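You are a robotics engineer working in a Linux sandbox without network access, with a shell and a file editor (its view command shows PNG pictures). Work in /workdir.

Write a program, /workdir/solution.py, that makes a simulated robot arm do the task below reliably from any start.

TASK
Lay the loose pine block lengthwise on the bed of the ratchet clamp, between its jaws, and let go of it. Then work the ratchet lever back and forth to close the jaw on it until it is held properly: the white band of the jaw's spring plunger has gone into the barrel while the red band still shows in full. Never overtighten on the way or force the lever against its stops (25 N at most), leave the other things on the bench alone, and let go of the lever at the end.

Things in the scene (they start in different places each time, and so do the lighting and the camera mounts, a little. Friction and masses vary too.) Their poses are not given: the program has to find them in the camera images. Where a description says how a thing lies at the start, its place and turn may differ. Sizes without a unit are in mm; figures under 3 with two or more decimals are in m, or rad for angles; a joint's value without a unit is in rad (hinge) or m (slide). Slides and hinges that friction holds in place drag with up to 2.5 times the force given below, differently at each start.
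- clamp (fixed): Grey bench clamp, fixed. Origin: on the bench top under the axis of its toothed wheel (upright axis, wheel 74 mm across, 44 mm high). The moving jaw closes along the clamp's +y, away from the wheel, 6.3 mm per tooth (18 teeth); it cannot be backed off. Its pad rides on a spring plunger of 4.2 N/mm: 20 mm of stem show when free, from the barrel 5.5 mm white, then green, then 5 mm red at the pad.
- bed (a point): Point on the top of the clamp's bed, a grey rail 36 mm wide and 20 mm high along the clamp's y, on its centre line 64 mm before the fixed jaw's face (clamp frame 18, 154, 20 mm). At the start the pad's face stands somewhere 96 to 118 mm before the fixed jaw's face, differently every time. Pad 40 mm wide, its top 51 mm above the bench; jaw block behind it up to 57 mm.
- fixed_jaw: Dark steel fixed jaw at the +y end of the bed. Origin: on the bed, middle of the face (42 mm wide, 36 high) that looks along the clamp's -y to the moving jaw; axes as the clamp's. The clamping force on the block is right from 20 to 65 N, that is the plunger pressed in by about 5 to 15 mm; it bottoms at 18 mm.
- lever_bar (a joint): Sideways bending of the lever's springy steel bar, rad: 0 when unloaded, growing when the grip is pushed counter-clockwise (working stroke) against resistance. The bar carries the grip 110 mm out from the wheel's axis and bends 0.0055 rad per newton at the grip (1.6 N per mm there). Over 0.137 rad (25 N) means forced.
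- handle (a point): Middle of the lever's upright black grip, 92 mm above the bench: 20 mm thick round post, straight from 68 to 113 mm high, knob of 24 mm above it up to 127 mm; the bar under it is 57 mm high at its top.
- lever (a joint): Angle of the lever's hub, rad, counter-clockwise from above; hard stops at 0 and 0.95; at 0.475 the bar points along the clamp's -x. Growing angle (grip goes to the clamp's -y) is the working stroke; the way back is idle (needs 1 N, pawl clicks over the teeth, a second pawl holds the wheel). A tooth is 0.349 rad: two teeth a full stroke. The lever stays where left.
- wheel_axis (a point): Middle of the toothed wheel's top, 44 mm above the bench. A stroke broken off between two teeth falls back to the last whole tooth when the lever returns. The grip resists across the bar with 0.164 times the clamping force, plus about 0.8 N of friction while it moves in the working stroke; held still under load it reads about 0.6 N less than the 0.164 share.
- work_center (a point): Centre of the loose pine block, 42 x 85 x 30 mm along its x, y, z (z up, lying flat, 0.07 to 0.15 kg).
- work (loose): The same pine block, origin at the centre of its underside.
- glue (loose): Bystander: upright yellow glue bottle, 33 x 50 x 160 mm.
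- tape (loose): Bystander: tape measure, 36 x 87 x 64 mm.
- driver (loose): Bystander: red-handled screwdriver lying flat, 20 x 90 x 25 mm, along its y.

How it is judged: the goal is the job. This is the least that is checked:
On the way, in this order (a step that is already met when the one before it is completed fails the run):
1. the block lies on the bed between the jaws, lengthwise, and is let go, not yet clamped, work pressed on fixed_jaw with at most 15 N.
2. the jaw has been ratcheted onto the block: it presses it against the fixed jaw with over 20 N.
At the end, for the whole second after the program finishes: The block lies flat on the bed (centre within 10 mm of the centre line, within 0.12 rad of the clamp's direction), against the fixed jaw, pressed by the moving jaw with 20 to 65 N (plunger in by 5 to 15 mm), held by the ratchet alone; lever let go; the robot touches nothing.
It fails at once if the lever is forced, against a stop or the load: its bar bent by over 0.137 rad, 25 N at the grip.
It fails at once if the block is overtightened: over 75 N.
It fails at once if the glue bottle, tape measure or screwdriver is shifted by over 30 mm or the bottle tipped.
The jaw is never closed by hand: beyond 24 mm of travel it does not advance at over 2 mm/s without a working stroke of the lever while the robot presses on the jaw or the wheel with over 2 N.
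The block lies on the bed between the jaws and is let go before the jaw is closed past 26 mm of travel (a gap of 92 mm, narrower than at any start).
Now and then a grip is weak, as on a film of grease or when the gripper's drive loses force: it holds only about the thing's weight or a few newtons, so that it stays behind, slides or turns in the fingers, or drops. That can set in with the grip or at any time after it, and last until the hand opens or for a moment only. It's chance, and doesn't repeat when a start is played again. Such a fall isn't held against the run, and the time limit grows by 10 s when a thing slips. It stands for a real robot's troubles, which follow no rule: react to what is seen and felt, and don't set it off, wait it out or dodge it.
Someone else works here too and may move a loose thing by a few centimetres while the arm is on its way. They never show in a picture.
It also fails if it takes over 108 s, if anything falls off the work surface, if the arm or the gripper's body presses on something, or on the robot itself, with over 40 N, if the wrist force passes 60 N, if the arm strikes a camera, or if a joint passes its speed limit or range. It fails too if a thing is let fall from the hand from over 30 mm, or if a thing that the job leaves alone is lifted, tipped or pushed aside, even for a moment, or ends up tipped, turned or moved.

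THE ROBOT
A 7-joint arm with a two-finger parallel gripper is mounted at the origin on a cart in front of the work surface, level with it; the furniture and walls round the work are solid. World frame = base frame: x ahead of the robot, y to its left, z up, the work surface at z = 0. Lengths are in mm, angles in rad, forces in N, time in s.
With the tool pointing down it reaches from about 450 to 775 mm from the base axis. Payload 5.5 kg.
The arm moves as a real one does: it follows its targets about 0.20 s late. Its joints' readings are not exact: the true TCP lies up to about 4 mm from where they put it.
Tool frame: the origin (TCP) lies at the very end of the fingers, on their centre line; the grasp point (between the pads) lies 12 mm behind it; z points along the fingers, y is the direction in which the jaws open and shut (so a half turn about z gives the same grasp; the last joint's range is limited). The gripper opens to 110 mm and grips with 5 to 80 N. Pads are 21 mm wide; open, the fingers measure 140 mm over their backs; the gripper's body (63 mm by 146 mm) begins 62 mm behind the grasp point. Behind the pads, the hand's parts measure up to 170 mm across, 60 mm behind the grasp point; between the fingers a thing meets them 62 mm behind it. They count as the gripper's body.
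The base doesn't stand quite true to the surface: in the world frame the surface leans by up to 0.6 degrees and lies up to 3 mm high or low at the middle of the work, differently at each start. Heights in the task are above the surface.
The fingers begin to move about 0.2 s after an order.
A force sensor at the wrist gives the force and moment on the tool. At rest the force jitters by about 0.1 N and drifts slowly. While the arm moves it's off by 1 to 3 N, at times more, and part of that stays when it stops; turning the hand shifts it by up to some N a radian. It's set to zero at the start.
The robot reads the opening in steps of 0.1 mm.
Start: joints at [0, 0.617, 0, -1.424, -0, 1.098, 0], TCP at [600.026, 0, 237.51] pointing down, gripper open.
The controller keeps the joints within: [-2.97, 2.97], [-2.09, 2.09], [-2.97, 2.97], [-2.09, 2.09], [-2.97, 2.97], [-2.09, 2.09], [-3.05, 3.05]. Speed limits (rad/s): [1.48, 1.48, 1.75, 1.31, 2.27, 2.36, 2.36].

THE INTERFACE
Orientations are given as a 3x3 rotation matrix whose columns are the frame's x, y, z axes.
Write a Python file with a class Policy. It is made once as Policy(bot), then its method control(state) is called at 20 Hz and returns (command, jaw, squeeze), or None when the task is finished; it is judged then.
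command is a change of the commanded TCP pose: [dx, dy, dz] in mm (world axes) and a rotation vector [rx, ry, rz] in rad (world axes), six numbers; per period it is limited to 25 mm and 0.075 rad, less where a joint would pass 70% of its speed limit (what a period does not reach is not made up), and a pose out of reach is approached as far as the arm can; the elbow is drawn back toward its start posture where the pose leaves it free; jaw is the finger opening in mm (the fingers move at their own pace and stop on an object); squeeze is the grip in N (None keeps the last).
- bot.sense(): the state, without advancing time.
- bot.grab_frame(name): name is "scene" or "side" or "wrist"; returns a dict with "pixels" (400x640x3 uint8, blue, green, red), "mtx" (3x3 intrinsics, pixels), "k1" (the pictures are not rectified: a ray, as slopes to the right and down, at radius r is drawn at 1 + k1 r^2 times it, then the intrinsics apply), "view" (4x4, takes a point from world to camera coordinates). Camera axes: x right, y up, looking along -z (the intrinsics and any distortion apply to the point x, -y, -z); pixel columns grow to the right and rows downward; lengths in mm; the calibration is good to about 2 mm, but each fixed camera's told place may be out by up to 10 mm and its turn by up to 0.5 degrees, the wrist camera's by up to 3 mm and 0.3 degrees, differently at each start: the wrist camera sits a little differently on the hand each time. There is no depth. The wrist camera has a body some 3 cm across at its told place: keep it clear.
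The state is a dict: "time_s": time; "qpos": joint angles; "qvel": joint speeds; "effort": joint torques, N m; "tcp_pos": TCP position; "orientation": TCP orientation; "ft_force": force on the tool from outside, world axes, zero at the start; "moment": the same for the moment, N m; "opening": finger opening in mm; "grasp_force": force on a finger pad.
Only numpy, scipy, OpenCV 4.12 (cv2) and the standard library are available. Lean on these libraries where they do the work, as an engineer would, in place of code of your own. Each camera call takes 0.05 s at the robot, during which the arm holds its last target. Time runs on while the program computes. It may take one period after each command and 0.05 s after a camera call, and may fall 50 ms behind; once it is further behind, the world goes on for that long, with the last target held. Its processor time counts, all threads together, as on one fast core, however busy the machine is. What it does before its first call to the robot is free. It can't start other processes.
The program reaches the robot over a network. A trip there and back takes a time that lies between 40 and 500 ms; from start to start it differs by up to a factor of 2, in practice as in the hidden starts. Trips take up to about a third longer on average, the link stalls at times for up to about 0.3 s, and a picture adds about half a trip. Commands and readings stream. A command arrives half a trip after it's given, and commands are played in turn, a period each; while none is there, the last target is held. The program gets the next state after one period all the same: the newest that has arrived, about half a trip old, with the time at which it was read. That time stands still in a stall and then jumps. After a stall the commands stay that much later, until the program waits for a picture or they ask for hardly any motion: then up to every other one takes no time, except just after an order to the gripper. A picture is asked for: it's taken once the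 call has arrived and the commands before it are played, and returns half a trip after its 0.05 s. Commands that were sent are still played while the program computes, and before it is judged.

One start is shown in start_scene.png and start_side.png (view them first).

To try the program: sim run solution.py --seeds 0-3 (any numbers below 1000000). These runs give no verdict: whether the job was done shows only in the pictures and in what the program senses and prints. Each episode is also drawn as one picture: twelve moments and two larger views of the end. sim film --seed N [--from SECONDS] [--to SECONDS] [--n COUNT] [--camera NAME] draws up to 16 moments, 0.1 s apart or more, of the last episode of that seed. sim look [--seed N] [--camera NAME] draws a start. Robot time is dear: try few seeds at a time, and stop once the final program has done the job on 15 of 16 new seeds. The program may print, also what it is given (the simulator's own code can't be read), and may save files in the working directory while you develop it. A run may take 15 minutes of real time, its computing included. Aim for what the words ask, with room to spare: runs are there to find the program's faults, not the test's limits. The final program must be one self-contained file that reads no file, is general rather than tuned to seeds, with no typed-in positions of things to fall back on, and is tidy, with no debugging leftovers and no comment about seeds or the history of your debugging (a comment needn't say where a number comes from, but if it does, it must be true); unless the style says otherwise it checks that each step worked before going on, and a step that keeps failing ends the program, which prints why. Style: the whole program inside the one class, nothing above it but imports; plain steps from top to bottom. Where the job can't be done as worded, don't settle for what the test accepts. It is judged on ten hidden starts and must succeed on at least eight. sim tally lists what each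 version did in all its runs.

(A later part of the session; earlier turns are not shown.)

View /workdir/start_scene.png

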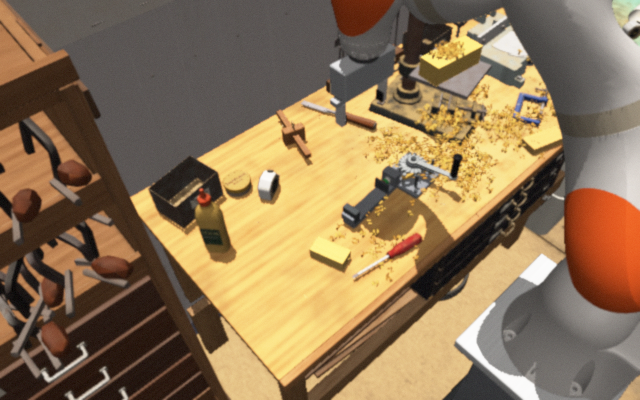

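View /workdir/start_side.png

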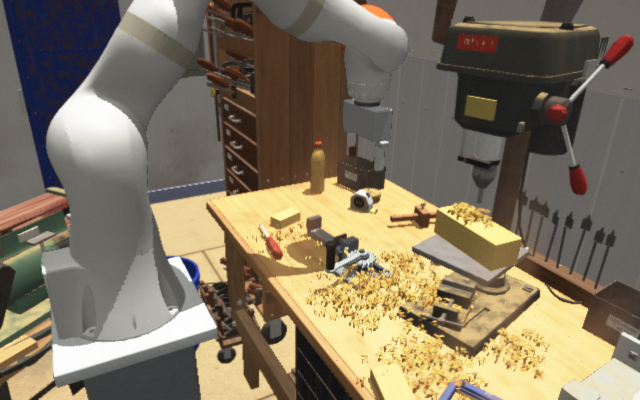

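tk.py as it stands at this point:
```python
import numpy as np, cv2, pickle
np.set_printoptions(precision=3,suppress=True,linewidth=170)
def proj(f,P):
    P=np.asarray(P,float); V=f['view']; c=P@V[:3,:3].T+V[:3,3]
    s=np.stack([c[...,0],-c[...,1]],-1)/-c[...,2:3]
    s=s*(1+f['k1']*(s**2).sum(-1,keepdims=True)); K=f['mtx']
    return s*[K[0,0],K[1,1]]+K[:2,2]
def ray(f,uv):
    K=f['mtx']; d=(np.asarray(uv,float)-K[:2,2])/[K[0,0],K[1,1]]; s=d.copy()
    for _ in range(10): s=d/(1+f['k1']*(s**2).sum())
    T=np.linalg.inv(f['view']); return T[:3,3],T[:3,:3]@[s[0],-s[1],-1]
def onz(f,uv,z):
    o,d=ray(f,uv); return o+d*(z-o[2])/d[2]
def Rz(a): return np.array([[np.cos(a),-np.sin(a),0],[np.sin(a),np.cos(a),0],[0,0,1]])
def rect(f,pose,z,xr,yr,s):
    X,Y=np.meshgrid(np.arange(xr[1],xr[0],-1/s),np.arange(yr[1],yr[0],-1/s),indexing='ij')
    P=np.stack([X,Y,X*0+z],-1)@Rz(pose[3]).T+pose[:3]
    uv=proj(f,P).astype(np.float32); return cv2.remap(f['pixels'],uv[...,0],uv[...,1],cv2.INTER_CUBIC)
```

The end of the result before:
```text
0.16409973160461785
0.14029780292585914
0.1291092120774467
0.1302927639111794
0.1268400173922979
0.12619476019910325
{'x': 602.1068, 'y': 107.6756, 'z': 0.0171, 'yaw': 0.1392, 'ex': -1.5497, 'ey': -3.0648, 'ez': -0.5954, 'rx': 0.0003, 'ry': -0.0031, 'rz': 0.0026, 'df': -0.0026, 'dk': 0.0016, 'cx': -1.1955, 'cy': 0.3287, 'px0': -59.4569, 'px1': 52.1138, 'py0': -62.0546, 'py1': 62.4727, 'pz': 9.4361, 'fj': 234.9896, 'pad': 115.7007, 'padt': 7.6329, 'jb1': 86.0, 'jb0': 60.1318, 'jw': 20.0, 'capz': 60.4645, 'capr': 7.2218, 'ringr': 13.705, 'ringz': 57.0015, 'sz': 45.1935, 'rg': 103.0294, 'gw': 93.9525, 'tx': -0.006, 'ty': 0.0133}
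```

```bash
cd /workdir; cat >> calib.py <<'E'
d=dict(zip(K,p));f=F[5];g=cam(f,d);st=f['st']
print(st['opening'])
Z=10;im=cv2.resize(f['pixels'][220:320,140:500],None,fx=5,fy=5,interpolation=cv2.INTER_CUBIC)
def line(a,b,c):
    u=(proj(g,np.array([a,b],float)@st['orientation'].T+st['tcp_pos'])+.5-[140,220])*5
    cv2.line(im,tuple(u[0].astype(int)),tuple(u[1].astype(int)),c,1)
h=st['opening']/2
for s in(-1,1):
    line((-10.5,s*h,0),(10.5,s*h,0),(0,255,0));line((-10.5,s*h,0),(-10.5,s*(h+15),0),(0,255,0));line((-10.5,s*h,0),(-10.5,s*h,-24),(255,0,0));line((-10.5,s*(h+15),0),(-10.5,s*(h+15),-60),(255,0,0));line((10.5,s*h,0),(10.5,s*h,-24),(255,0,0))
im2=cv2.resize(F[4]['pixels'][220:320,140:500],None,fx=5,fy=5,interpolation=cv2.INTER_CUBIC)
cv2.imwrite('m.png',np.vstack([im,im2]))
E
python3 calib.py | tail -1
```

View /workdir/m.png

```text
110.055
```

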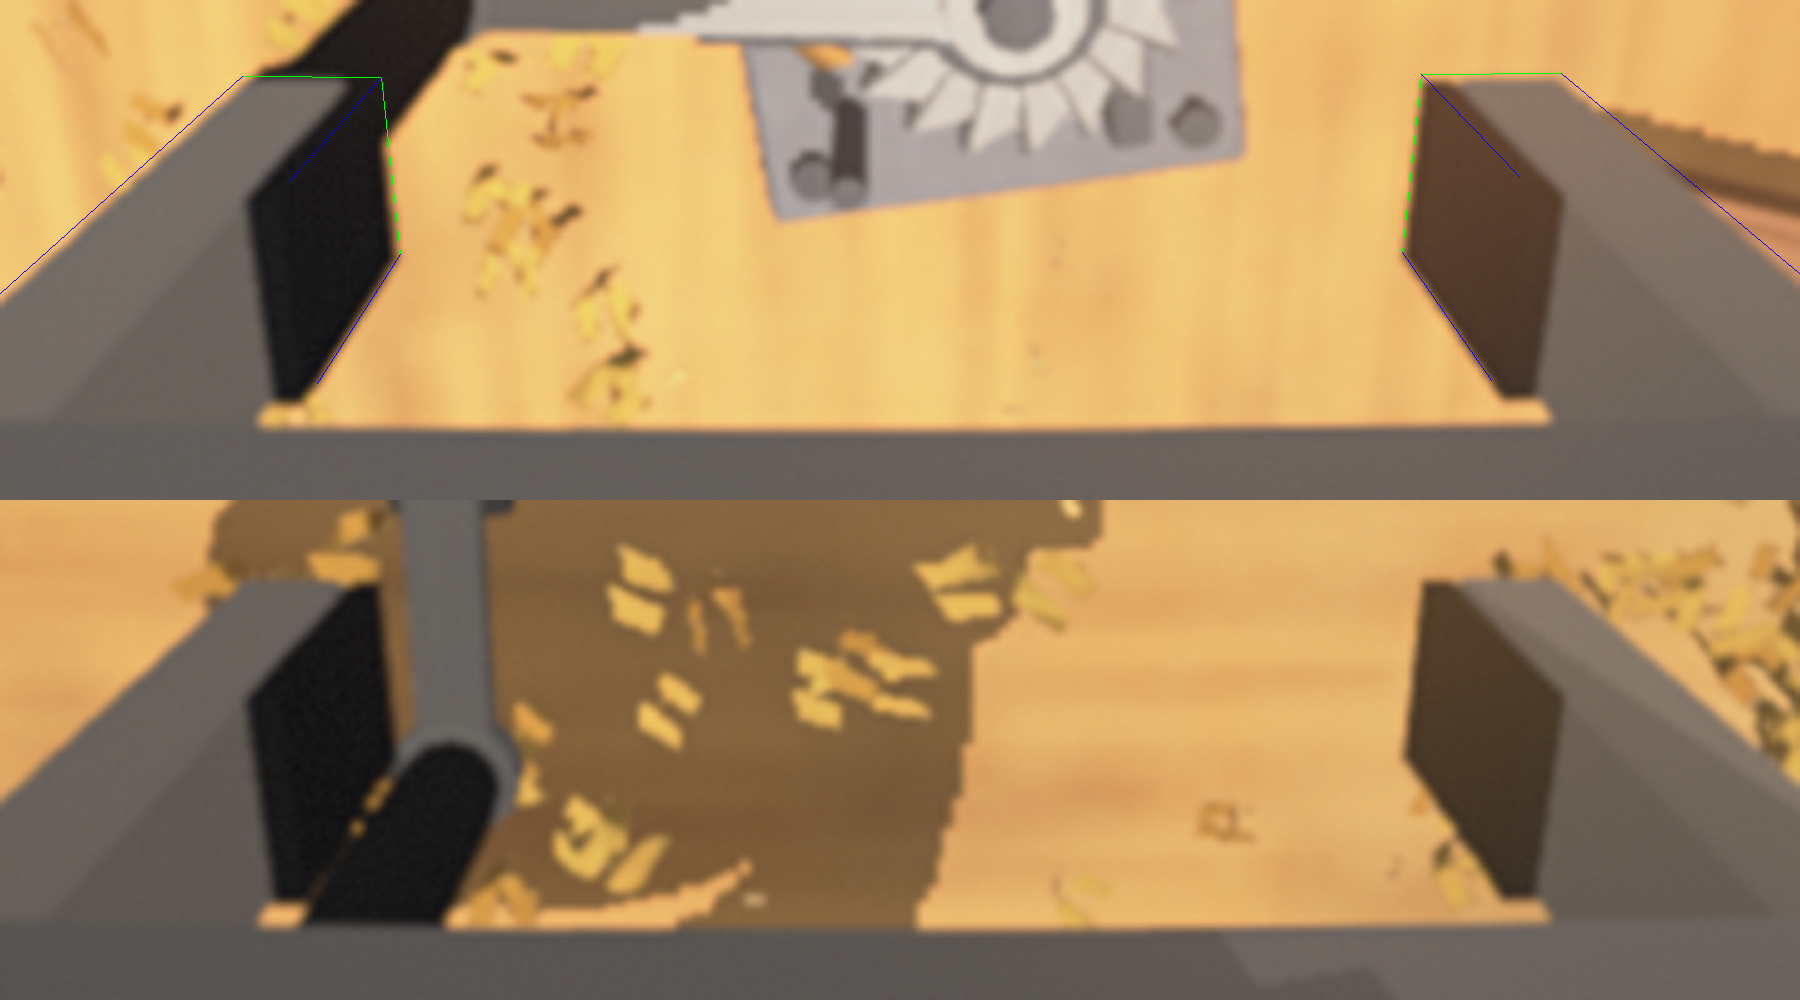

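```bash
cd /workdir; cat > solution.py <<'E'
import itertools

import cv2
import numpy as np
from scipy.ndimage import map_coordinates
from scipy.optimize import least_squares
from scipy.spatial.transform import Rotation


class Policy:
    """Lays the pine block in the ratchet clamp and ratchets the jaw onto it.

    Units are mm, rad, N and s. A pose is (x, y, z, yaw, pitch, roll); a box is
    (low corner, high corner). The steps are generators that yield one command a period.
    """

    PERIOD = 0.05

    # The clamp, in its own frame.
    BED_X, BED_TOP, FIXED_FACE = 18.0, 20.0, 218.0
    STEM_TOP, RED_TO_FACE, GREEN_LENGTH = 45.0, 13.0, 9.5
    TOOTH_TRAVEL, TOOTH_ANGLE = 6.3, 0.349
    LEVER_LENGTH, LEVER_MIDDLE, LEVER_RANGE, BAR_BEND = 110.0, 0.475, 0.95, 0.0055
    BAR = (((-98, -7, 52), (-66, 7, 57)),)

    # The block's width, length and height as it lies.
    FLAT = (42.0, 85.0, 30.0)

    # The hand.
    CAMERA_AHEAD, FULL_OPEN, FINGER_THICK = 64.0, 110.0, 15.0
    BLOCK_SQUEEZE, LEVER_SQUEEZE = 15.0, 15.0

    def __init__(self, bot):
        self.bot = bot
        self.state = None
        self.jaw, self.squeeze = self.FULL_OPEN, self.BLOCK_SQUEEZE
        self.lens_shift = np.zeros(3)
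        self.steps = self.job()

    def control(self, state):
        self.state = state
        try:
            return next(self.steps, None)
        except RuntimeError as reason:
            print(f"Giving up: {reason}")
            return None

    #JOB

    # ------------------------------------------------------------------ finding things

    def calibrate_camera(self, frames):
        """Correct the wrist camera's told place from where the fingertips appear."""
        half = self.FULL_OPEN / 2
        back = half + self.FINGER_THICK
        fingers = [((-10.5, half, -26), (10.5, back, 0)), ((-10.5, -back, -26), (10.5, -half, 0))]
        in_tool = [dict(f, view=f["view"] @ f["tool"], tool=None) for f in frames]
        beyond = [((-11, -90, -60), (11, 90, -26))]
        offset, match = self.fit(in_tool, fingers, np.zeros(6), (4, 4, 4, 0, 0, 0), "metal",
                                 reaches=(11, 5, 2), others=beyond, spacing=1.5)
        if match < 0.4:
            raise RuntimeError("the fingertips are not where the wrist camera should see them")
        self.lens_shift = in_tool[0]["view"][:3, :3] @ offset[:3]
        for frame in frames:
            frame["view"][:3, 3] += self.lens_shift

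    def clamp_boxes(self, pad_face):
        """Base plate, bed, fixed jaw, pad and jaw block."""
        return [((-60, -62, 0), (52, 62, 10)), ((0, 44, 0), (36, 234, 20)),
                ((-3, self.FIXED_FACE, 0), (39, 234, 56)),
                ((-2, pad_face - 8, 21), (38, pad_face, 51)),
                ((-2, pad_face - 54, 20), (38, pad_face - 30, 57))]

    def spot_clamp(self, frame):
        """Rough clamp pose: the grey outline that best fits round a green spot."""
        blue, green, red = cv2.split(frame["colour"])
        spots = ((green - np.maximum(red, blue)) / (green + 20) > 0.12).astype(np.uint8)
        _, _, stats, centres = cv2.connectedComponentsWithStats(spots)
        along = np.arange(125, 215, 10)
        grey = [(x, y, 20) for x in (8, 28) for y in along]
        grey += [(x, y, 10) for x in (-45, -20, 10, 40) for y in (-40, 0, 45)]
        wood = [(x, y, 10) for x in (-14, 50) for y in along]
        weight = np.r_[np.full(len(grey), -1 / len(grey)), np.full(len(wood), 1 / len(wood))]
        points = np.array(grey + wood, float) - (self.BED_X, 93, 0)
        yaws = np.arange(-np.pi, np.pi, 0.02)
        turns = Rotation.from_euler("z", yaws).as_matrix()
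        best, pose = 0.1, None
        for centre in centres[1:][stats[1:, cv2.CC_STAT_AREA] >= 8]:
            stem = self.on_plane(frame, centre, self.STEM_TOP) * (1, 1, 0)
            seen = self.sample(frame["metal"], self.project(frame, points @ turns.mT + stem))
            score = -seen @ weight
            k = score.argmax()
            if score[k] > best:
                best, pose = score[k], np.r_[stem - turns[k] @ (self.BED_X, 93, 0), yaws[k], 0, 0]
        if pose is None:
            raise RuntimeError("no clamp in the wrist picture")
        return pose

    def fit_clamp(self, frames, pose, reaches):
        """Refine the clamp's pose on its outline against the bench."""
        hidden = [((-125, -62, 50), (-30, 62, 60)), ((-4, 45, 20), (40, 120, 57))]
        pose, match = self.fit(frames, self.clamp_boxes(110)[:3], pose, (20, 20, 4, 0.2, 0, 0),
                               "metal", reaches, others=hidden)
        if match < 0.4:
            raise RuntimeError("the clamp's outline does not fit the picture")
        return pose

    def read_plunger(self, frame):
        """The y of the pad's face in the clamp's frame, and the length of green that shows."""
        y = np.arange(70, 140, 0.1)
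        lines = [np.c_[np.full_like(y, self.BED_X + dx), y, np.full_like(y, self.STEM_TOP - 0.3)]
                 for dx in (-3, -1.5, 0, 1.5, 3)]
        uv = self.project(frame, self.to_world(self.clamp, np.array(lines)))
        blue, green, red = (self.sample(c, uv).mean(0) for c in cv2.split(frame["colour"]))
        redness = red - green
        k = np.argmax((red - 2 * green + blue))
        if redness[k] < 0.3 * red[k]:
            raise RuntimeError("the plunger's red band is not in the picture")
        greenest = k - 120 + np.argmin(redness[k - 120:k])
        rise = slice(greenest, k + 1)
        border = np.interp((redness[greenest] + redness[k]) / 2,
                           np.maximum.accumulate(redness[rise]), y[rise])
        greenness = green - (red + blue) / 2
        faded = np.flatnonzero(greenness[:greenest] < greenness[greenest] / 2)
        return border + self.RED_TO_FACE, border - y[faded[-1]]

    def read_lever(self, frame):
        """The lever's angle, from the outline of its bar."""
        angles = np.arange(-0.05, self.LEVER_RANGE + 0.05, 0.01)
        points = np.array([(-r, y, 55) for y in (-4, 4, -11, 11) for r in range(68, 98, 3)], float)
        turns = Rotation.from_euler("z", angles - self.LEVER_MIDDLE).as_matrix()
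        uv = self.project(frame, self.to_world(self.clamp, points @ turns.mT))
        on, beside = np.split(self.sample(frame["metal"], uv), 2, axis=1)
        rough = angles[np.argmax(on.mean(1) - beside.mean(1))]
        turn = np.array([0, 0, 0, 1, 0, 0])
        pose, match = self.fit([frame], self.BAR, self.clamp + turn * (rough - self.LEVER_MIDDLE),
                               turn * 0.1, "metal", reaches=(3, 2), spacing=2)
        if match < 0.3:
            raise RuntimeError("the lever is not in the picture")
        return pose[3] - self.clamp[3] + self.LEVER_MIDDLE

    def spot_blocks(self, frame, centre, radius, size, base, count):
        """Rough poses of the yellowest rectangles of the block's size, best first."""
        step = 3.0
        grid = np.arange(-radius, radius + 1, step)
        x, y = np.meshgrid(centre[0] + grid, centre[1] + grid)
        top = np.stack([x, y, np.full_like(x, base + size[2])], -1)
        uv = self.project(frame, top).astype(np.float32)
        plan = cv2.remap(frame["pine"], uv, None, cv2.INTER_LINEAR, borderValue=-0.5)
        middle, shape = (len(grid) - 1) / 2, plan.shape
        wide, long = (int(s / step / 2) for s in size[:2])
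        best, best_yaw = np.full(shape, -1.0, np.float32), np.zeros(shape)
        for degrees in range(0, 180, 6):
            turn = cv2.getRotationMatrix2D((middle, middle), degrees, 1)
            turned = cv2.warpAffine(plan, turn, shape, borderValue=-0.5)
            inside = cv2.blur(turned, (2 * wide - 1, 2 * long - 1))
            spread = cv2.blur(turned ** 2, (2 * wide - 1, 2 * long - 1)) - inside ** 2
            side, end = cv2.blur(turned, (3, 2 * long - 1)), cv2.blur(turned, (2 * wide - 1, 3))
            around = np.array([np.roll(side, s * (wide + 3), 1) for s in (-1, 1)]
                              + [np.roll(end, s * (long + 3), 0) for s in (-1, 1)])
            rise = np.minimum(inside - around, 0.12)
            score = rise.mean(0) + rise.min(0) - np.sqrt(np.abs(spread))
            score = cv2.warpAffine(score, turn, shape, borderValue=-1,
                                   flags=cv2.INTER_LINEAR | cv2.WARP_INVERSE_MAP)
            best_yaw[score > best] = np.radians(degrees)
            best = np.maximum(best, score)
        poses = []
        while len(poses) < count and best.max() > 0.01:
            k = np.unravel_index(best.argmax(), shape)
            self.dbg = best.max()
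            poses.append(np.array([x[k], y[k], base, best_yaw[k], 0, 0]))
            best[np.hypot(x - x[k], y - y[k]) < 50] = -1
        return poses

    def block_boxes(self, size):
        return [((-size[0] / 2, -size[1] / 2, 0), (size[0] / 2, size[1] / 2, size[2]))]

    # ------------------------------------------------------------------ pictures and geometry

    def picture(self, camera="wrist"):
        """A frame with its cues: 'metal' is high on grey things, 'pine' on the block."""
        frame = dict(self.bot.grab_frame(camera), tool=None)
        frame["view"] = np.array(frame["view"], float)
        if camera == "wrist":
            frame["view"][:3, 3] += self.lens_shift
            frame["tool"] = np.eye(4)
            frame["tool"][:3] = np.c_[self.state["orientation"], self.state["tcp_pos"]]
            frame["opening"] = self.state["opening"]
        return self.add_cues(frame)

    def add_cues(self, frame):
        frame["colour"] = frame["pixels"].astype(np.float32)
        blue, green, red = cv2.split(cv2.GaussianBlur(frame["colour"], (0, 0), 0.6) + 5)
        warmth = (red - blue) / (red + blue)
        frame["metal"] = -np.clip(warmth, 0, 0.4)
        frame["pine"] = np.maximum(np.log(green / red) - 6 * np.maximum(0.2 - warmth, 0), -0.5)
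        frame["light"] = np.log(green)
        return frame

    def fit(self, frames, boxes, pose, slack, cue, reaches, others=(), spacing=3.0):
        """Fit a box model to the edges in the frames, searching `reaches` pixels in turn.

        `slack` says how far each part of the pose may be off (0: held). `others` are boxes
        that may hide the model. Returns the pose and the share of its edges that were found.
        """
        start, slack = np.array(pose, float), np.array(slack, float)
        free = slack > 0
        pose = start.copy()

        def misses(change):
            pose[free] = start[free] + change * slack[free]
            return np.concatenate([
                ((self.project(f, self.to_world(pose, points)) - found) * normals).sum(1)
                for f, (points, found, normals, _) in zip(frames, edges)])

        change = np.zeros(free.sum())
        for reach in reaches:
            edges = [self.find_edges(f, boxes, others, pose, cue, reach, spacing) for f in frames]
            change = least_squares(lambda c: np.r_[misses(c), c / 2], change, loss="cauchy",
                                   f_scale=reach / 4, ftol=1e-4, max_nfev=20).x
            missed = misses(change)
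        return pose, np.sum(np.abs(missed) < 1.2) / max(sum(e[3] for e in edges), 20)

    def find_edges(self, frame, boxes, others, pose, cue, reach, spacing):
        """Points on the model's outline, with the edge found across each in the picture."""
        eye = np.linalg.inv(frame["view"])[:3, 3]
        local_eye = self.to_local(pose, eye)
        points, tangents, outward, crease = self.box_edges(boxes, local_eye, spacing)
        keep = np.where(crease, cue == "pine",
                        ~self.pierces(local_eye, points + outward, [*boxes, *others]))
        world = self.to_world(pose, points)
        uv = self.project(frame, world)
        keep &= np.all((uv > reach + 2) & (uv < np.array([638, 398]) - reach), axis=1)
        keep &= ~self.behind_hand(frame, world)
        points, uv, crease = points[keep], uv[keep], crease[keep]
        along = self.project(frame, self.to_world(pose, points + tangents[keep])) - uv
        out = self.project(frame, self.to_world(pose, points + outward[keep])) - uv
        normals = along[:, ::-1] * (1, -1) / np.linalg.norm(along, axis=1, keepdims=True)
        normals *= np.sign((normals * out).sum(1, keepdims=True))
        offsets = np.arange(-reach - 1, reach + 1.1, 0.25)
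        lines = uv[:, None] + normals[:, None] * offsets[:, None]
        value, light = self.sample(frame[cue], lines), self.sample(frame["light"], lines)
        fall = np.where(crease[:, None], np.abs(light[:, :-8] - light[:, 8:]) / 3,
                        value[:, :-8] - value[:, 8:])
        offsets = offsets[4:-4]
        k = (fall * (1 - 0.3 * (offsets / reach) ** 2)).argmax(1)
        near = np.maximum(fall - 0.5 * fall[np.arange(len(k)), k, None], 0)
        near = near * (np.abs(offsets - offsets[k, None]) < 1.6) + 1e-9
        found = uv + normals * (near @ offsets / near.sum(1))[:, None]
        good = fall[np.arange(len(k)), k] > (0.08 if cue == "metal" else 0.02)
        return points[good], found[good], normals[good], len(points)

    def box_edges(self, boxes, eye, spacing):
        """Points along the box edges that face the eye: place, tangent, outward step, crease."""
        rows = []
        for box, a, i, j in itertools.product(np.array(boxes, float), range(3), (0, 1), (0, 1)):
            b, c = (a + 1) % 3, (a + 2) % 3
            corner, outward = np.zeros(3), np.zeros(3)
            corner[[b, c]], outward[[b, c]] = (box[i, b], box[j, c]), (2 * i - 1, 2 * j - 1)
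            facing = np.sum((eye - corner) * outward > 0)
            if facing:
                run = np.arange(box[0, a] + 2, box[1, a] - 1.9, spacing)
                row = np.tile(np.r_[corner, np.eye(3)[a], outward, facing], (len(run), 1))
                row[:, a] = run
                rows.append(row)
        rows = np.vstack(rows)
        return rows[:, :3], rows[:, 3:6], rows[:, 6:9], rows[:, 9] == 2

    def pierces(self, eye, points, boxes):
        """Whether the line of sight through each point passes through any of the boxes."""
        cuts = (np.array(boxes, float) - eye) / (points - eye + 1e-9)[:, None, None]
        return np.any(cuts.min(2).max(2) < cuts.max(2).min(2), axis=1)

    def behind_hand(self, frame, points):
        """Whether the fingers or the gripper's body cover each point in a wrist picture."""
        if frame["tool"] is None:
            return np.zeros(len(points), bool)
        half, into = frame["opening"] / 2 - 1.5, np.linalg.inv(frame["tool"])
        hand = [((-13, half, -80), (13, half + 22, 1)), ((-13, -half - 22, -80), (13, -half, 1)),
                ((-22, -90, -140), (34, 90, -72))]
        eye = (into @ np.linalg.inv(frame["view"]))[:3, 3]
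        return self.pierces(eye, points @ into[:3, :3].T + into[:3, 3], hand)

    def project(self, frame, points):
        seen = points @ frame["view"][:3, :3].T + frame["view"][:3, 3]
        slope = seen[..., :2] * (1, -1) / -seen[..., 2:]
        slope = slope * (1 + frame["k1"] * np.minimum((slope ** 2).sum(-1, keepdims=True), 3))
        return slope * np.diag(frame["mtx"])[:2] + frame["mtx"][:2, 2]

    def on_plane(self, frame, pixel, height):
        """The world point at this height that a pixel shows."""
        right, down = cv2.undistortPoints(np.array([[pixel]], float), frame["mtx"],
                                          np.array([frame["k1"], 0, 0, 0]))[0, 0]
        camera = np.linalg.inv(frame["view"])
        ray = camera[:3, :3] @ (right, -down, -1)
        return camera[:3, 3] + ray * (height - camera[2, 3]) / ray[2]

    def sample(self, image, uv):
        return map_coordinates(image, [uv[..., 1], uv[..., 0]], order=1, mode="nearest")

    def to_world(self, pose, points):
        return np.asarray(points) @ Rotation.from_euler("ZXY", pose[3:]).as_matrix().T + pose[:3]

    def to_local(self, pose, points):
        return (np.asarray(points) - pose[:3]) @ Rotation.from_euler("ZXY", pose[3:]).as_matrix()

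    def job(self):
        yield
E
cat > viz.py <<'E'
from tk import *
def draw(P,f,boxes,pose,im=None,s=2,col=(255,0,0)):
    if im is None: im=cv2.resize(f['pixels'],None,fx=s,fy=s,interpolation=cv2.INTER_CUBIC)
    eye=P.to_local(pose,np.linalg.inv(f['view'])[:3,3]);pts=P.box_edges(boxes,eye,3)[0]
    for u in (P.project(f,P.to_world(pose,pts))+.5)*s: cv2.circle(im,(int(u[0]),int(u[1])),1 if s>1 else 0,col,-1)
    return im
def mosaic(ims,n,name='m.png'):
    ims=list(ims)
    while len(ims)%n: ims.append(ims[0]*0)
    cv2.imwrite(name,np.vstack([np.hstack(ims[i:i+n]) for i in range(0,len(ims),n)]))
E
cat > t1.py <<'E'
from viz import *
import time
from solution import Policy
F=pickle.load(open('data/probe.pkl','rb'))
def prep(P,f):
    f=dict(f);f['view']=f['view'].copy();f['tool']=None
    if f['name']=='wrist':
        T=np.eye(4);T[:3]=np.c_[f['st']['orientation'],f['st']['tcp_pos']];f['tool']=T;f['opening']=110
    return P.add_cues(f)
P=Policy(None);fr=[prep(P,f) for f in F[2:10]]
for f in fr:
    t=time.time();P.calibrate_camera([dict(f,view=f['view'].copy())]);print(P.lens_shift,time.time()-t)
P.calibrate_camera(fr)
t=time.time();c=P.spot_clamp(fr[0]);print(c,time.time()-t)
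c=P.fit_clamp(fr[:1],c,(14,8,4,2));print(c,time.time()-t)
for f in fr:
    P.clamp=P.fit_clamp([f],c,(4,2,2))
    try: print(P.clamp,P.read_plunger(f),P.read_lever(f))
    except Exception as e: print(e)
s=prep(P,F[0]);t=time.time()
print(P.spot_blocks(s,(550,100),420,P.FLAT,0,3),time.time()-t)
mosaic([draw(P,fr[i],P.clamp_boxes(115.7),c) for i in (0,2)],1)
E
python3 t1.py; (for s in $(seq 28 99); do for c in wrist scene; do p=$(sim look --seed $s --camera $c | awk '{print $2}'); mv $p looks/${c}_$s.png; done; done)
```

```text
[-1.458 -3.898 -1.216] 0.024524450302124023
[-1.465 -3.839 -1.986] 0.020748138427734375
[-1.468 -3.917 -2.11 ] 0.01931476593017578
[-1.577 -3.875 -1.928] 0.020194530487060547
[-1.476 -3.9   -2.009] 0.021360397338867188
[-1.172 -3.942 -1.445] 0.019994497299194336
[-1.518 -3.901 -1.953] 0.021849393844604492
[-1.249 -2.141 -7.902] 0.027004003524780273
[608.398 112.471   0.      0.198   0.      0.   ] 0.006158351898193359
[602.241 109.218  -1.381   0.142   0.      0.   ] 0.05199265480041504
[602.244 109.22   -1.378   0.142   0.      0.   ] (np.float64(115.99656041427158), np.float64(8.79656041427296)) 0.30851261368197747
[602.698 108.569  -0.195   0.141   0.      0.   ] (np.float64(116.28571804803894), np.float64(8.985718048040326)) 0.3066919197919239
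[603.074 108.489  -0.035   0.142   0.      0.   ] (np.float64(116.12424877449105), np.float64(9.124248774492415)) 0.3186158459840528
[602.883 108.38   -0.107   0.141   0.      0.   ] (np.float64(116.23213366609995), np.float64(9.03213366610133)) 0.3108066114575259
[602.663 108.642  -0.427   0.141   0.      0.   ] (np.float64(116.23044479177655), np.float64(9.330444791777907)) 0.3022003981477183
[602.029 108.041  -1.353   0.14    0.      0.   ] (np.float64(116.75663868112684), np.float64(8.1566386811283)) 0.3275990943342686
[602.891 108.315  -0.162   0.143   0.      0.   ] (np.float64(116.14035401658147), np.float64(9.040354016582839)) 0.3077870144354921
[602.425 107.172  -0.052   0.138   0.      0.   ] (np.float64(116.16957578632011), np.float64(8.36957578632152)) 0.3095444635208752
[array([382.  , 355.  ,   0.  ,   1.78,   0.  ,   0.  ]), array([ 775.   , -182.   ,    0.   ,    1.257,    0.   ,    0.   ]), array([925.   , 361.   ,   0.   ,   2.618,   0.   ,   0.   ])] 0.9623525142669678
```

```bash
cd /workdir; cat > t2.py <<'E'
from viz import *
import time
from solution import Policy
F=pickle.load(open('data/probe.pkl','rb'))
P=Policy(None)
ref=F[0];sift=cv2.SIFT_create();k0,d0=sift.detectAndCompute(ref['pixels'],None)
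out=[]
for s in range(4,100):
    im=cv2.imread(f'looks/scene_{s}.png');k,d=sift.detectAndCompute(im,None)
    m=[a for a,b in cv2.BFMatcher().knnMatch(d,d0,k=2) if a.distance<.8*b.distance]
    a=np.float32([k[x.queryIdx].pt for x in m]);b=np.float32([k0[x.trainIdx].pt for x in m])
    sel=(b[:,0]>120)&(b[:,0]<540)&(b[:,1]<330)
    H,_=cv2.estimateAffinePartial2D(a[sel],b[sel],ransacReprojThreshold=2.5)
    out.append(dict(ref,pixels=cv2.warpAffine(im,H,(640,400),flags=cv2.INTER_CUBIC),seed=s))
pickle.dump(out,open('data/scenes.pkl','wb'))
E
python3 t2.py; cat > t3.py <<'E'
from viz import *
import time
from solution import Policy
cv2.setNumThreads(1)
P=Policy(None);ims=[]
for f in pickle.load(open('data/scenes.pkl','rb')):
    f=P.add_cues(dict(f,tool=None));t=time.process_time()
    c=P.spot_blocks(f,(550,100),360,P.FLAT,0,3);t=time.process_time()-t
    im=f['pixels'].copy()
    for k,p in enumerate(c): draw(P,f,P.block_boxes(P.FLAT),p,im,1,[(255,0,0),(0,0,255),(0,255,0)][k])
    ims.append(cv2.putText(im[130:380,150:450].copy(),str(f['seed']),(5,20),0,.6,(255,255,255)));print(f['seed'],c[0][:4],len(c),round(t,2))
mosaic(ims[:48],6);mosaic(ims[48:],6,'m2.png')
E
python3 t3.py | head -20
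```

View /workdir/m.png

```text
4 [466.    259.      0.      2.827] 3 0.16
5 [910.    460.      0.      1.571] 3 0.16
6 [526.    367.      0.      1.885] 3 0.15
7 [484.   367.     0.     1.99] 3 0.15
8 [562.    316.      0.      0.419] 3 0.15
9 [616.    271.      0.      2.618] 3 0.15
10 [442.    391.      0.      1.152] 3 0.12
11 [ 889.    -140.       0.       0.314] 3 0.1
12 [406.    385.      0.      0.733] 3 0.11
13 [562.    283.      0.      0.524] 3 0.11
14 [469.    400.      0.      1.361] 3 0.11
15 [442.    379.      0.      1.571] 3 0.1
16 [409.    358.      0.      1.676] 3 0.11
17 [553. 289.   0.   0.] 3 0.12
18 [445. 304.   0.   0.] 3 0.12
19 [508.    367.      0.      0.733] 3 0.1
20 [ 889.    -146.       0.       0.314] 3 0.14
21 [850.    376.      0.      0.209] 3 0.13
22 [565.    388.      0.      0.942] 3 0.13
23 [541.    427.      0.      1.885] 3 0.13
```

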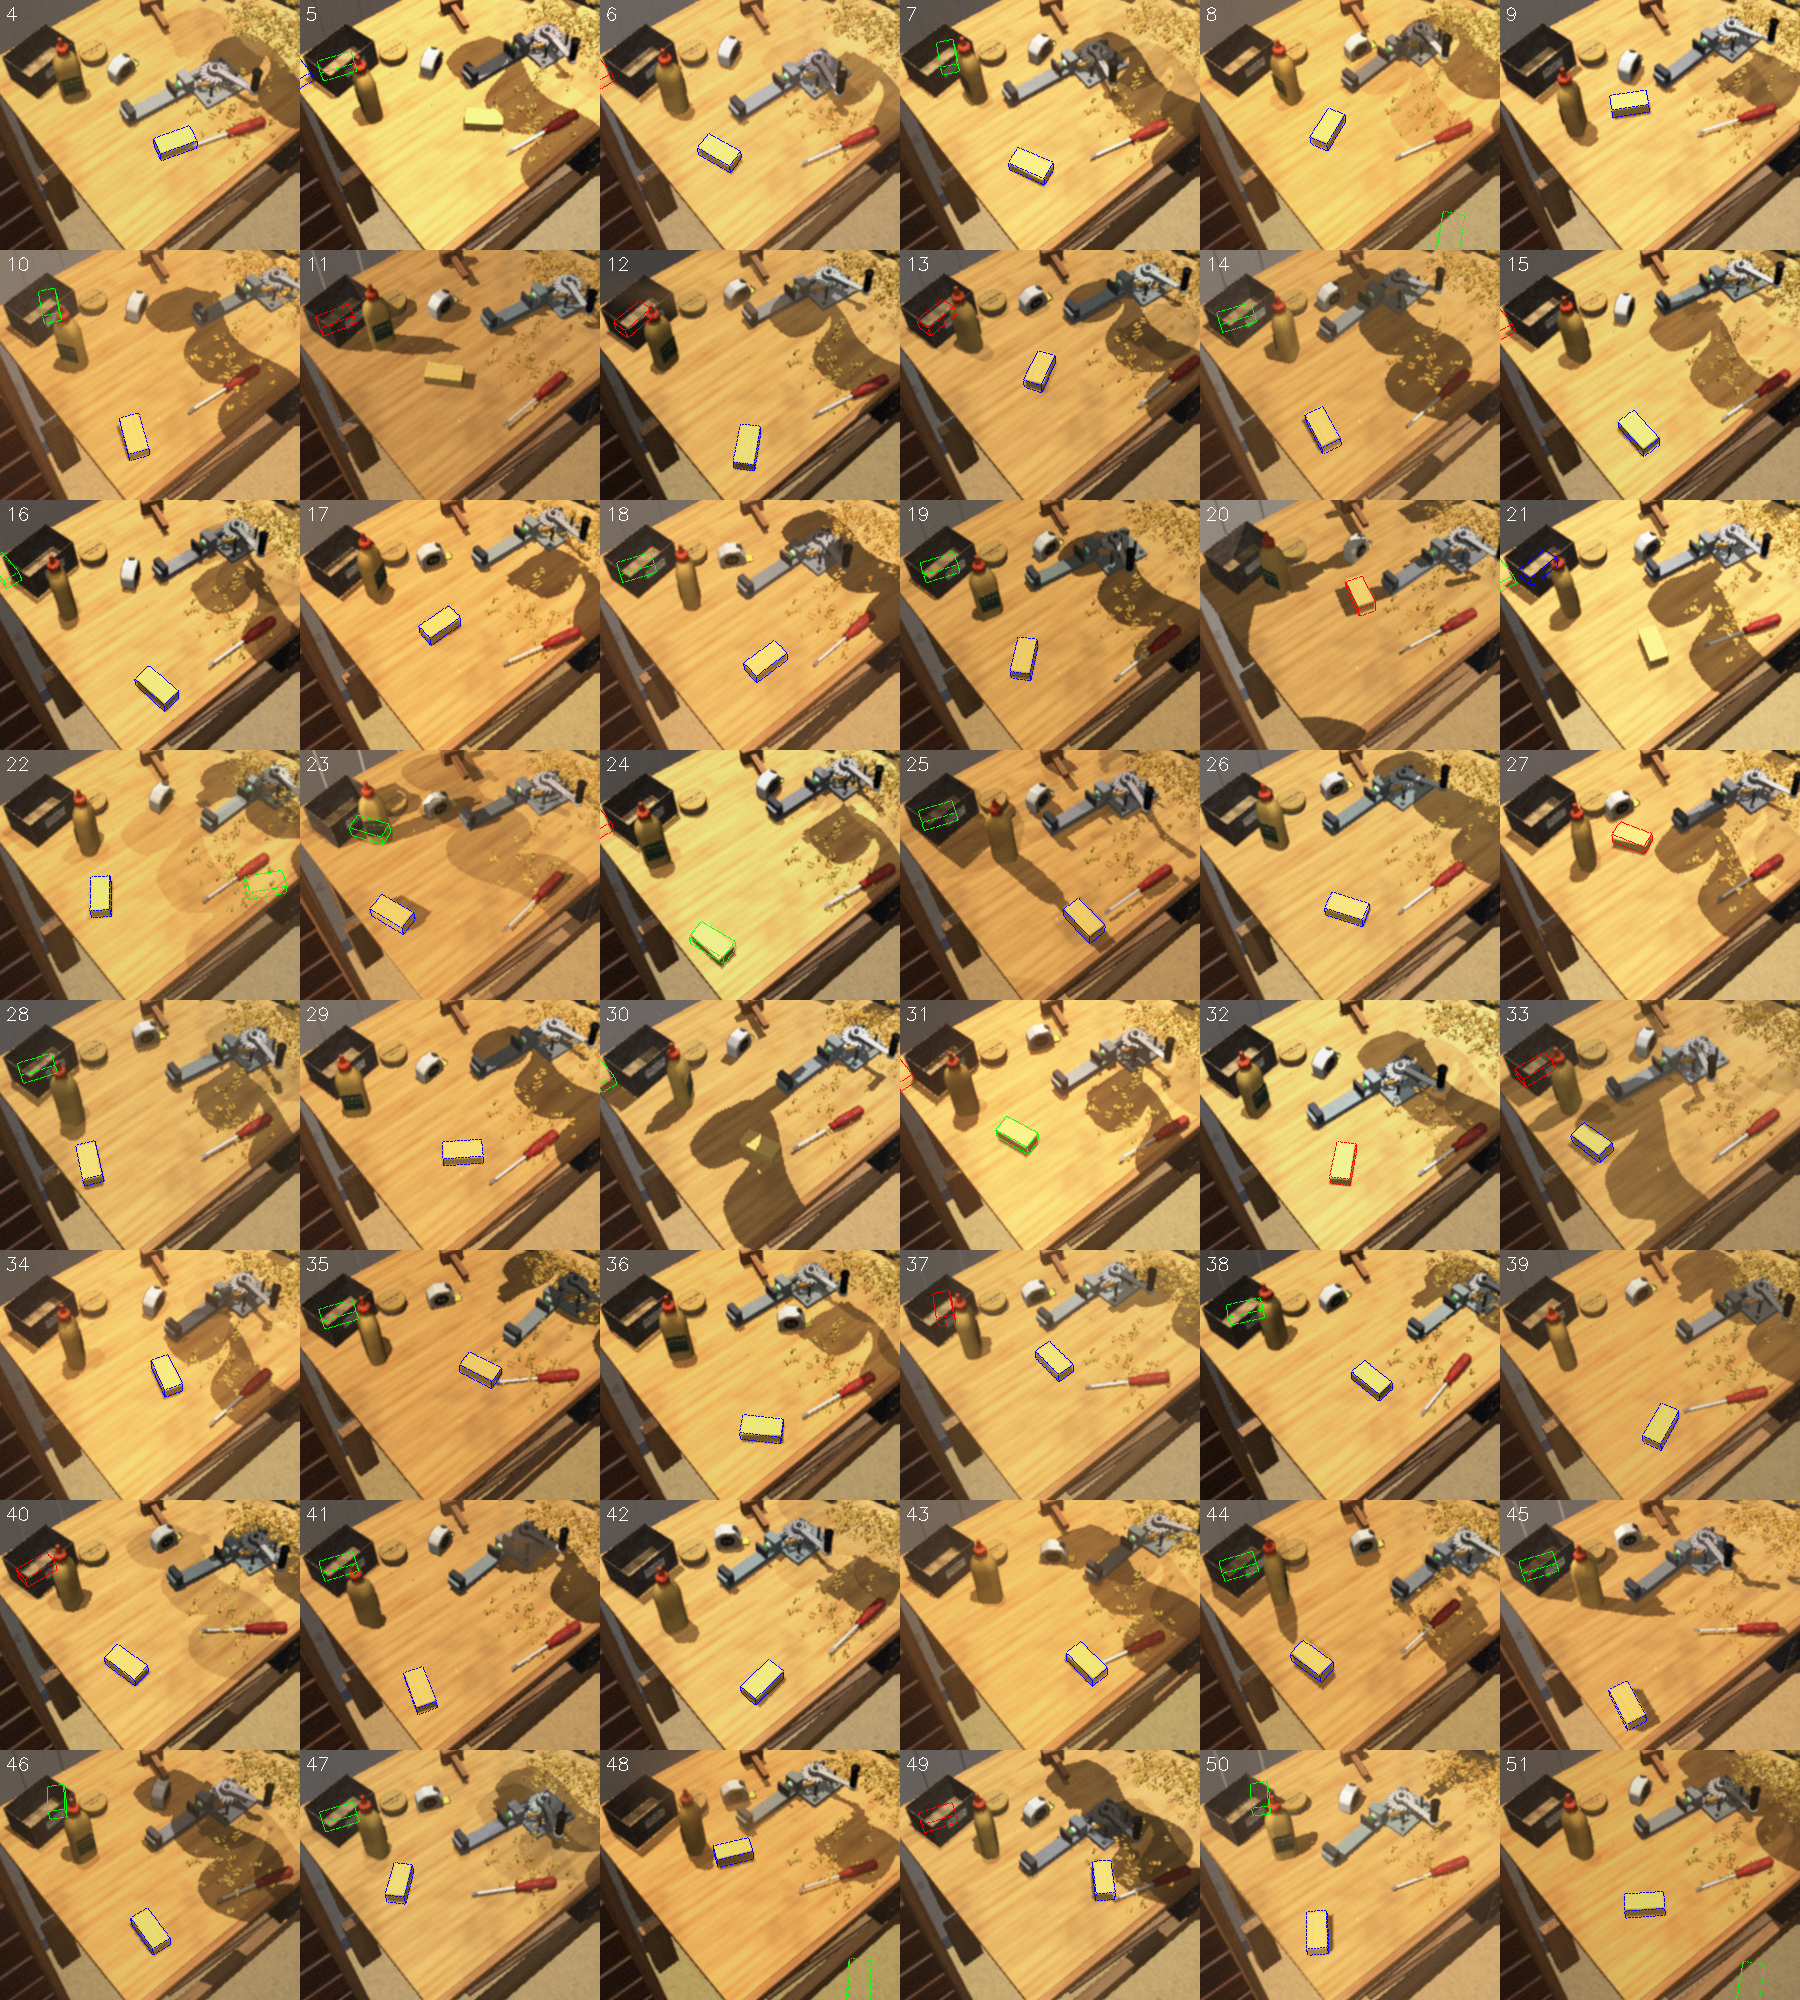

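```bash
cd /workdir; python3 -c "
from viz import *
S={f['seed']:f for f in pickle.load(open('data/scenes.pkl','rb'))}
for s,pts in {5:[(183,119),(160,150),(120,180),(215,90),(185,128)],21:[(153,146),(130,160),(165,105),(156,163)],30:[(156,141),(168,150),(150,110),(100,150)],11:[(143,123),(143,133),(100,150),(110,95)],24:[(112,192),(150,170),(105,202)],31:[(117,134),(90,170),(220,100),(112,145)],47:[(100,128),(130,170),(95,149)]}.items():
  im=cv2.imread(f'looks/scene_{s}.png') if 0 else S[s]['pixels'];im=cv2.blur(im,(3,3))
  print(s,[tuple(int(v) for v in im[130+y,150+x][::-1]) for x,y in pts])
ims=[]
for s in (5,21,30,11,24,31):
  i=cv2.GaussianBlur(S[s]['pixels'].astype(np.float32),(0,0),.8)[130:380,150:450]+5;b,g,r=cv2.split(i)
  ims+=[S[s]['pixels'][130:380,150:450]]+[cv2.cvtColor(np.clip(v,0,255).astype(np.uint8),cv2.COLOR_GRAY2BGR) for v in ((np.log(g/r)+.5)*450,(np.log(g/b)-.3)*500,(np.log(g*g/b/r)+.1)*400,((g-b)/(r-b+1)-.4)*380)]
mosaic(ims,5)
"
```

View /workdir/m.png

```text
5 [(247, 246, 142), (246, 216, 117), (246, 219, 119), (145, 109, 52), (95, 71, 35)]
21 [(253, 246, 151), (250, 220, 125), (141, 101, 54), (96, 77, 40)]
30 [(250, 231, 132), (136, 110, 57), (121, 89, 48), (112, 81, 43)]
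11 [(227, 185, 94), (117, 90, 43), (196, 139, 73), (106, 73, 39)]
24 [(237, 239, 141), (236, 210, 118), (142, 114, 59)]
31 [(251, 243, 139), (250, 210, 115), (154, 106, 57), (151, 105, 53)]
47 [(240, 220, 120), (226, 173, 97), (119, 95, 48)]
```

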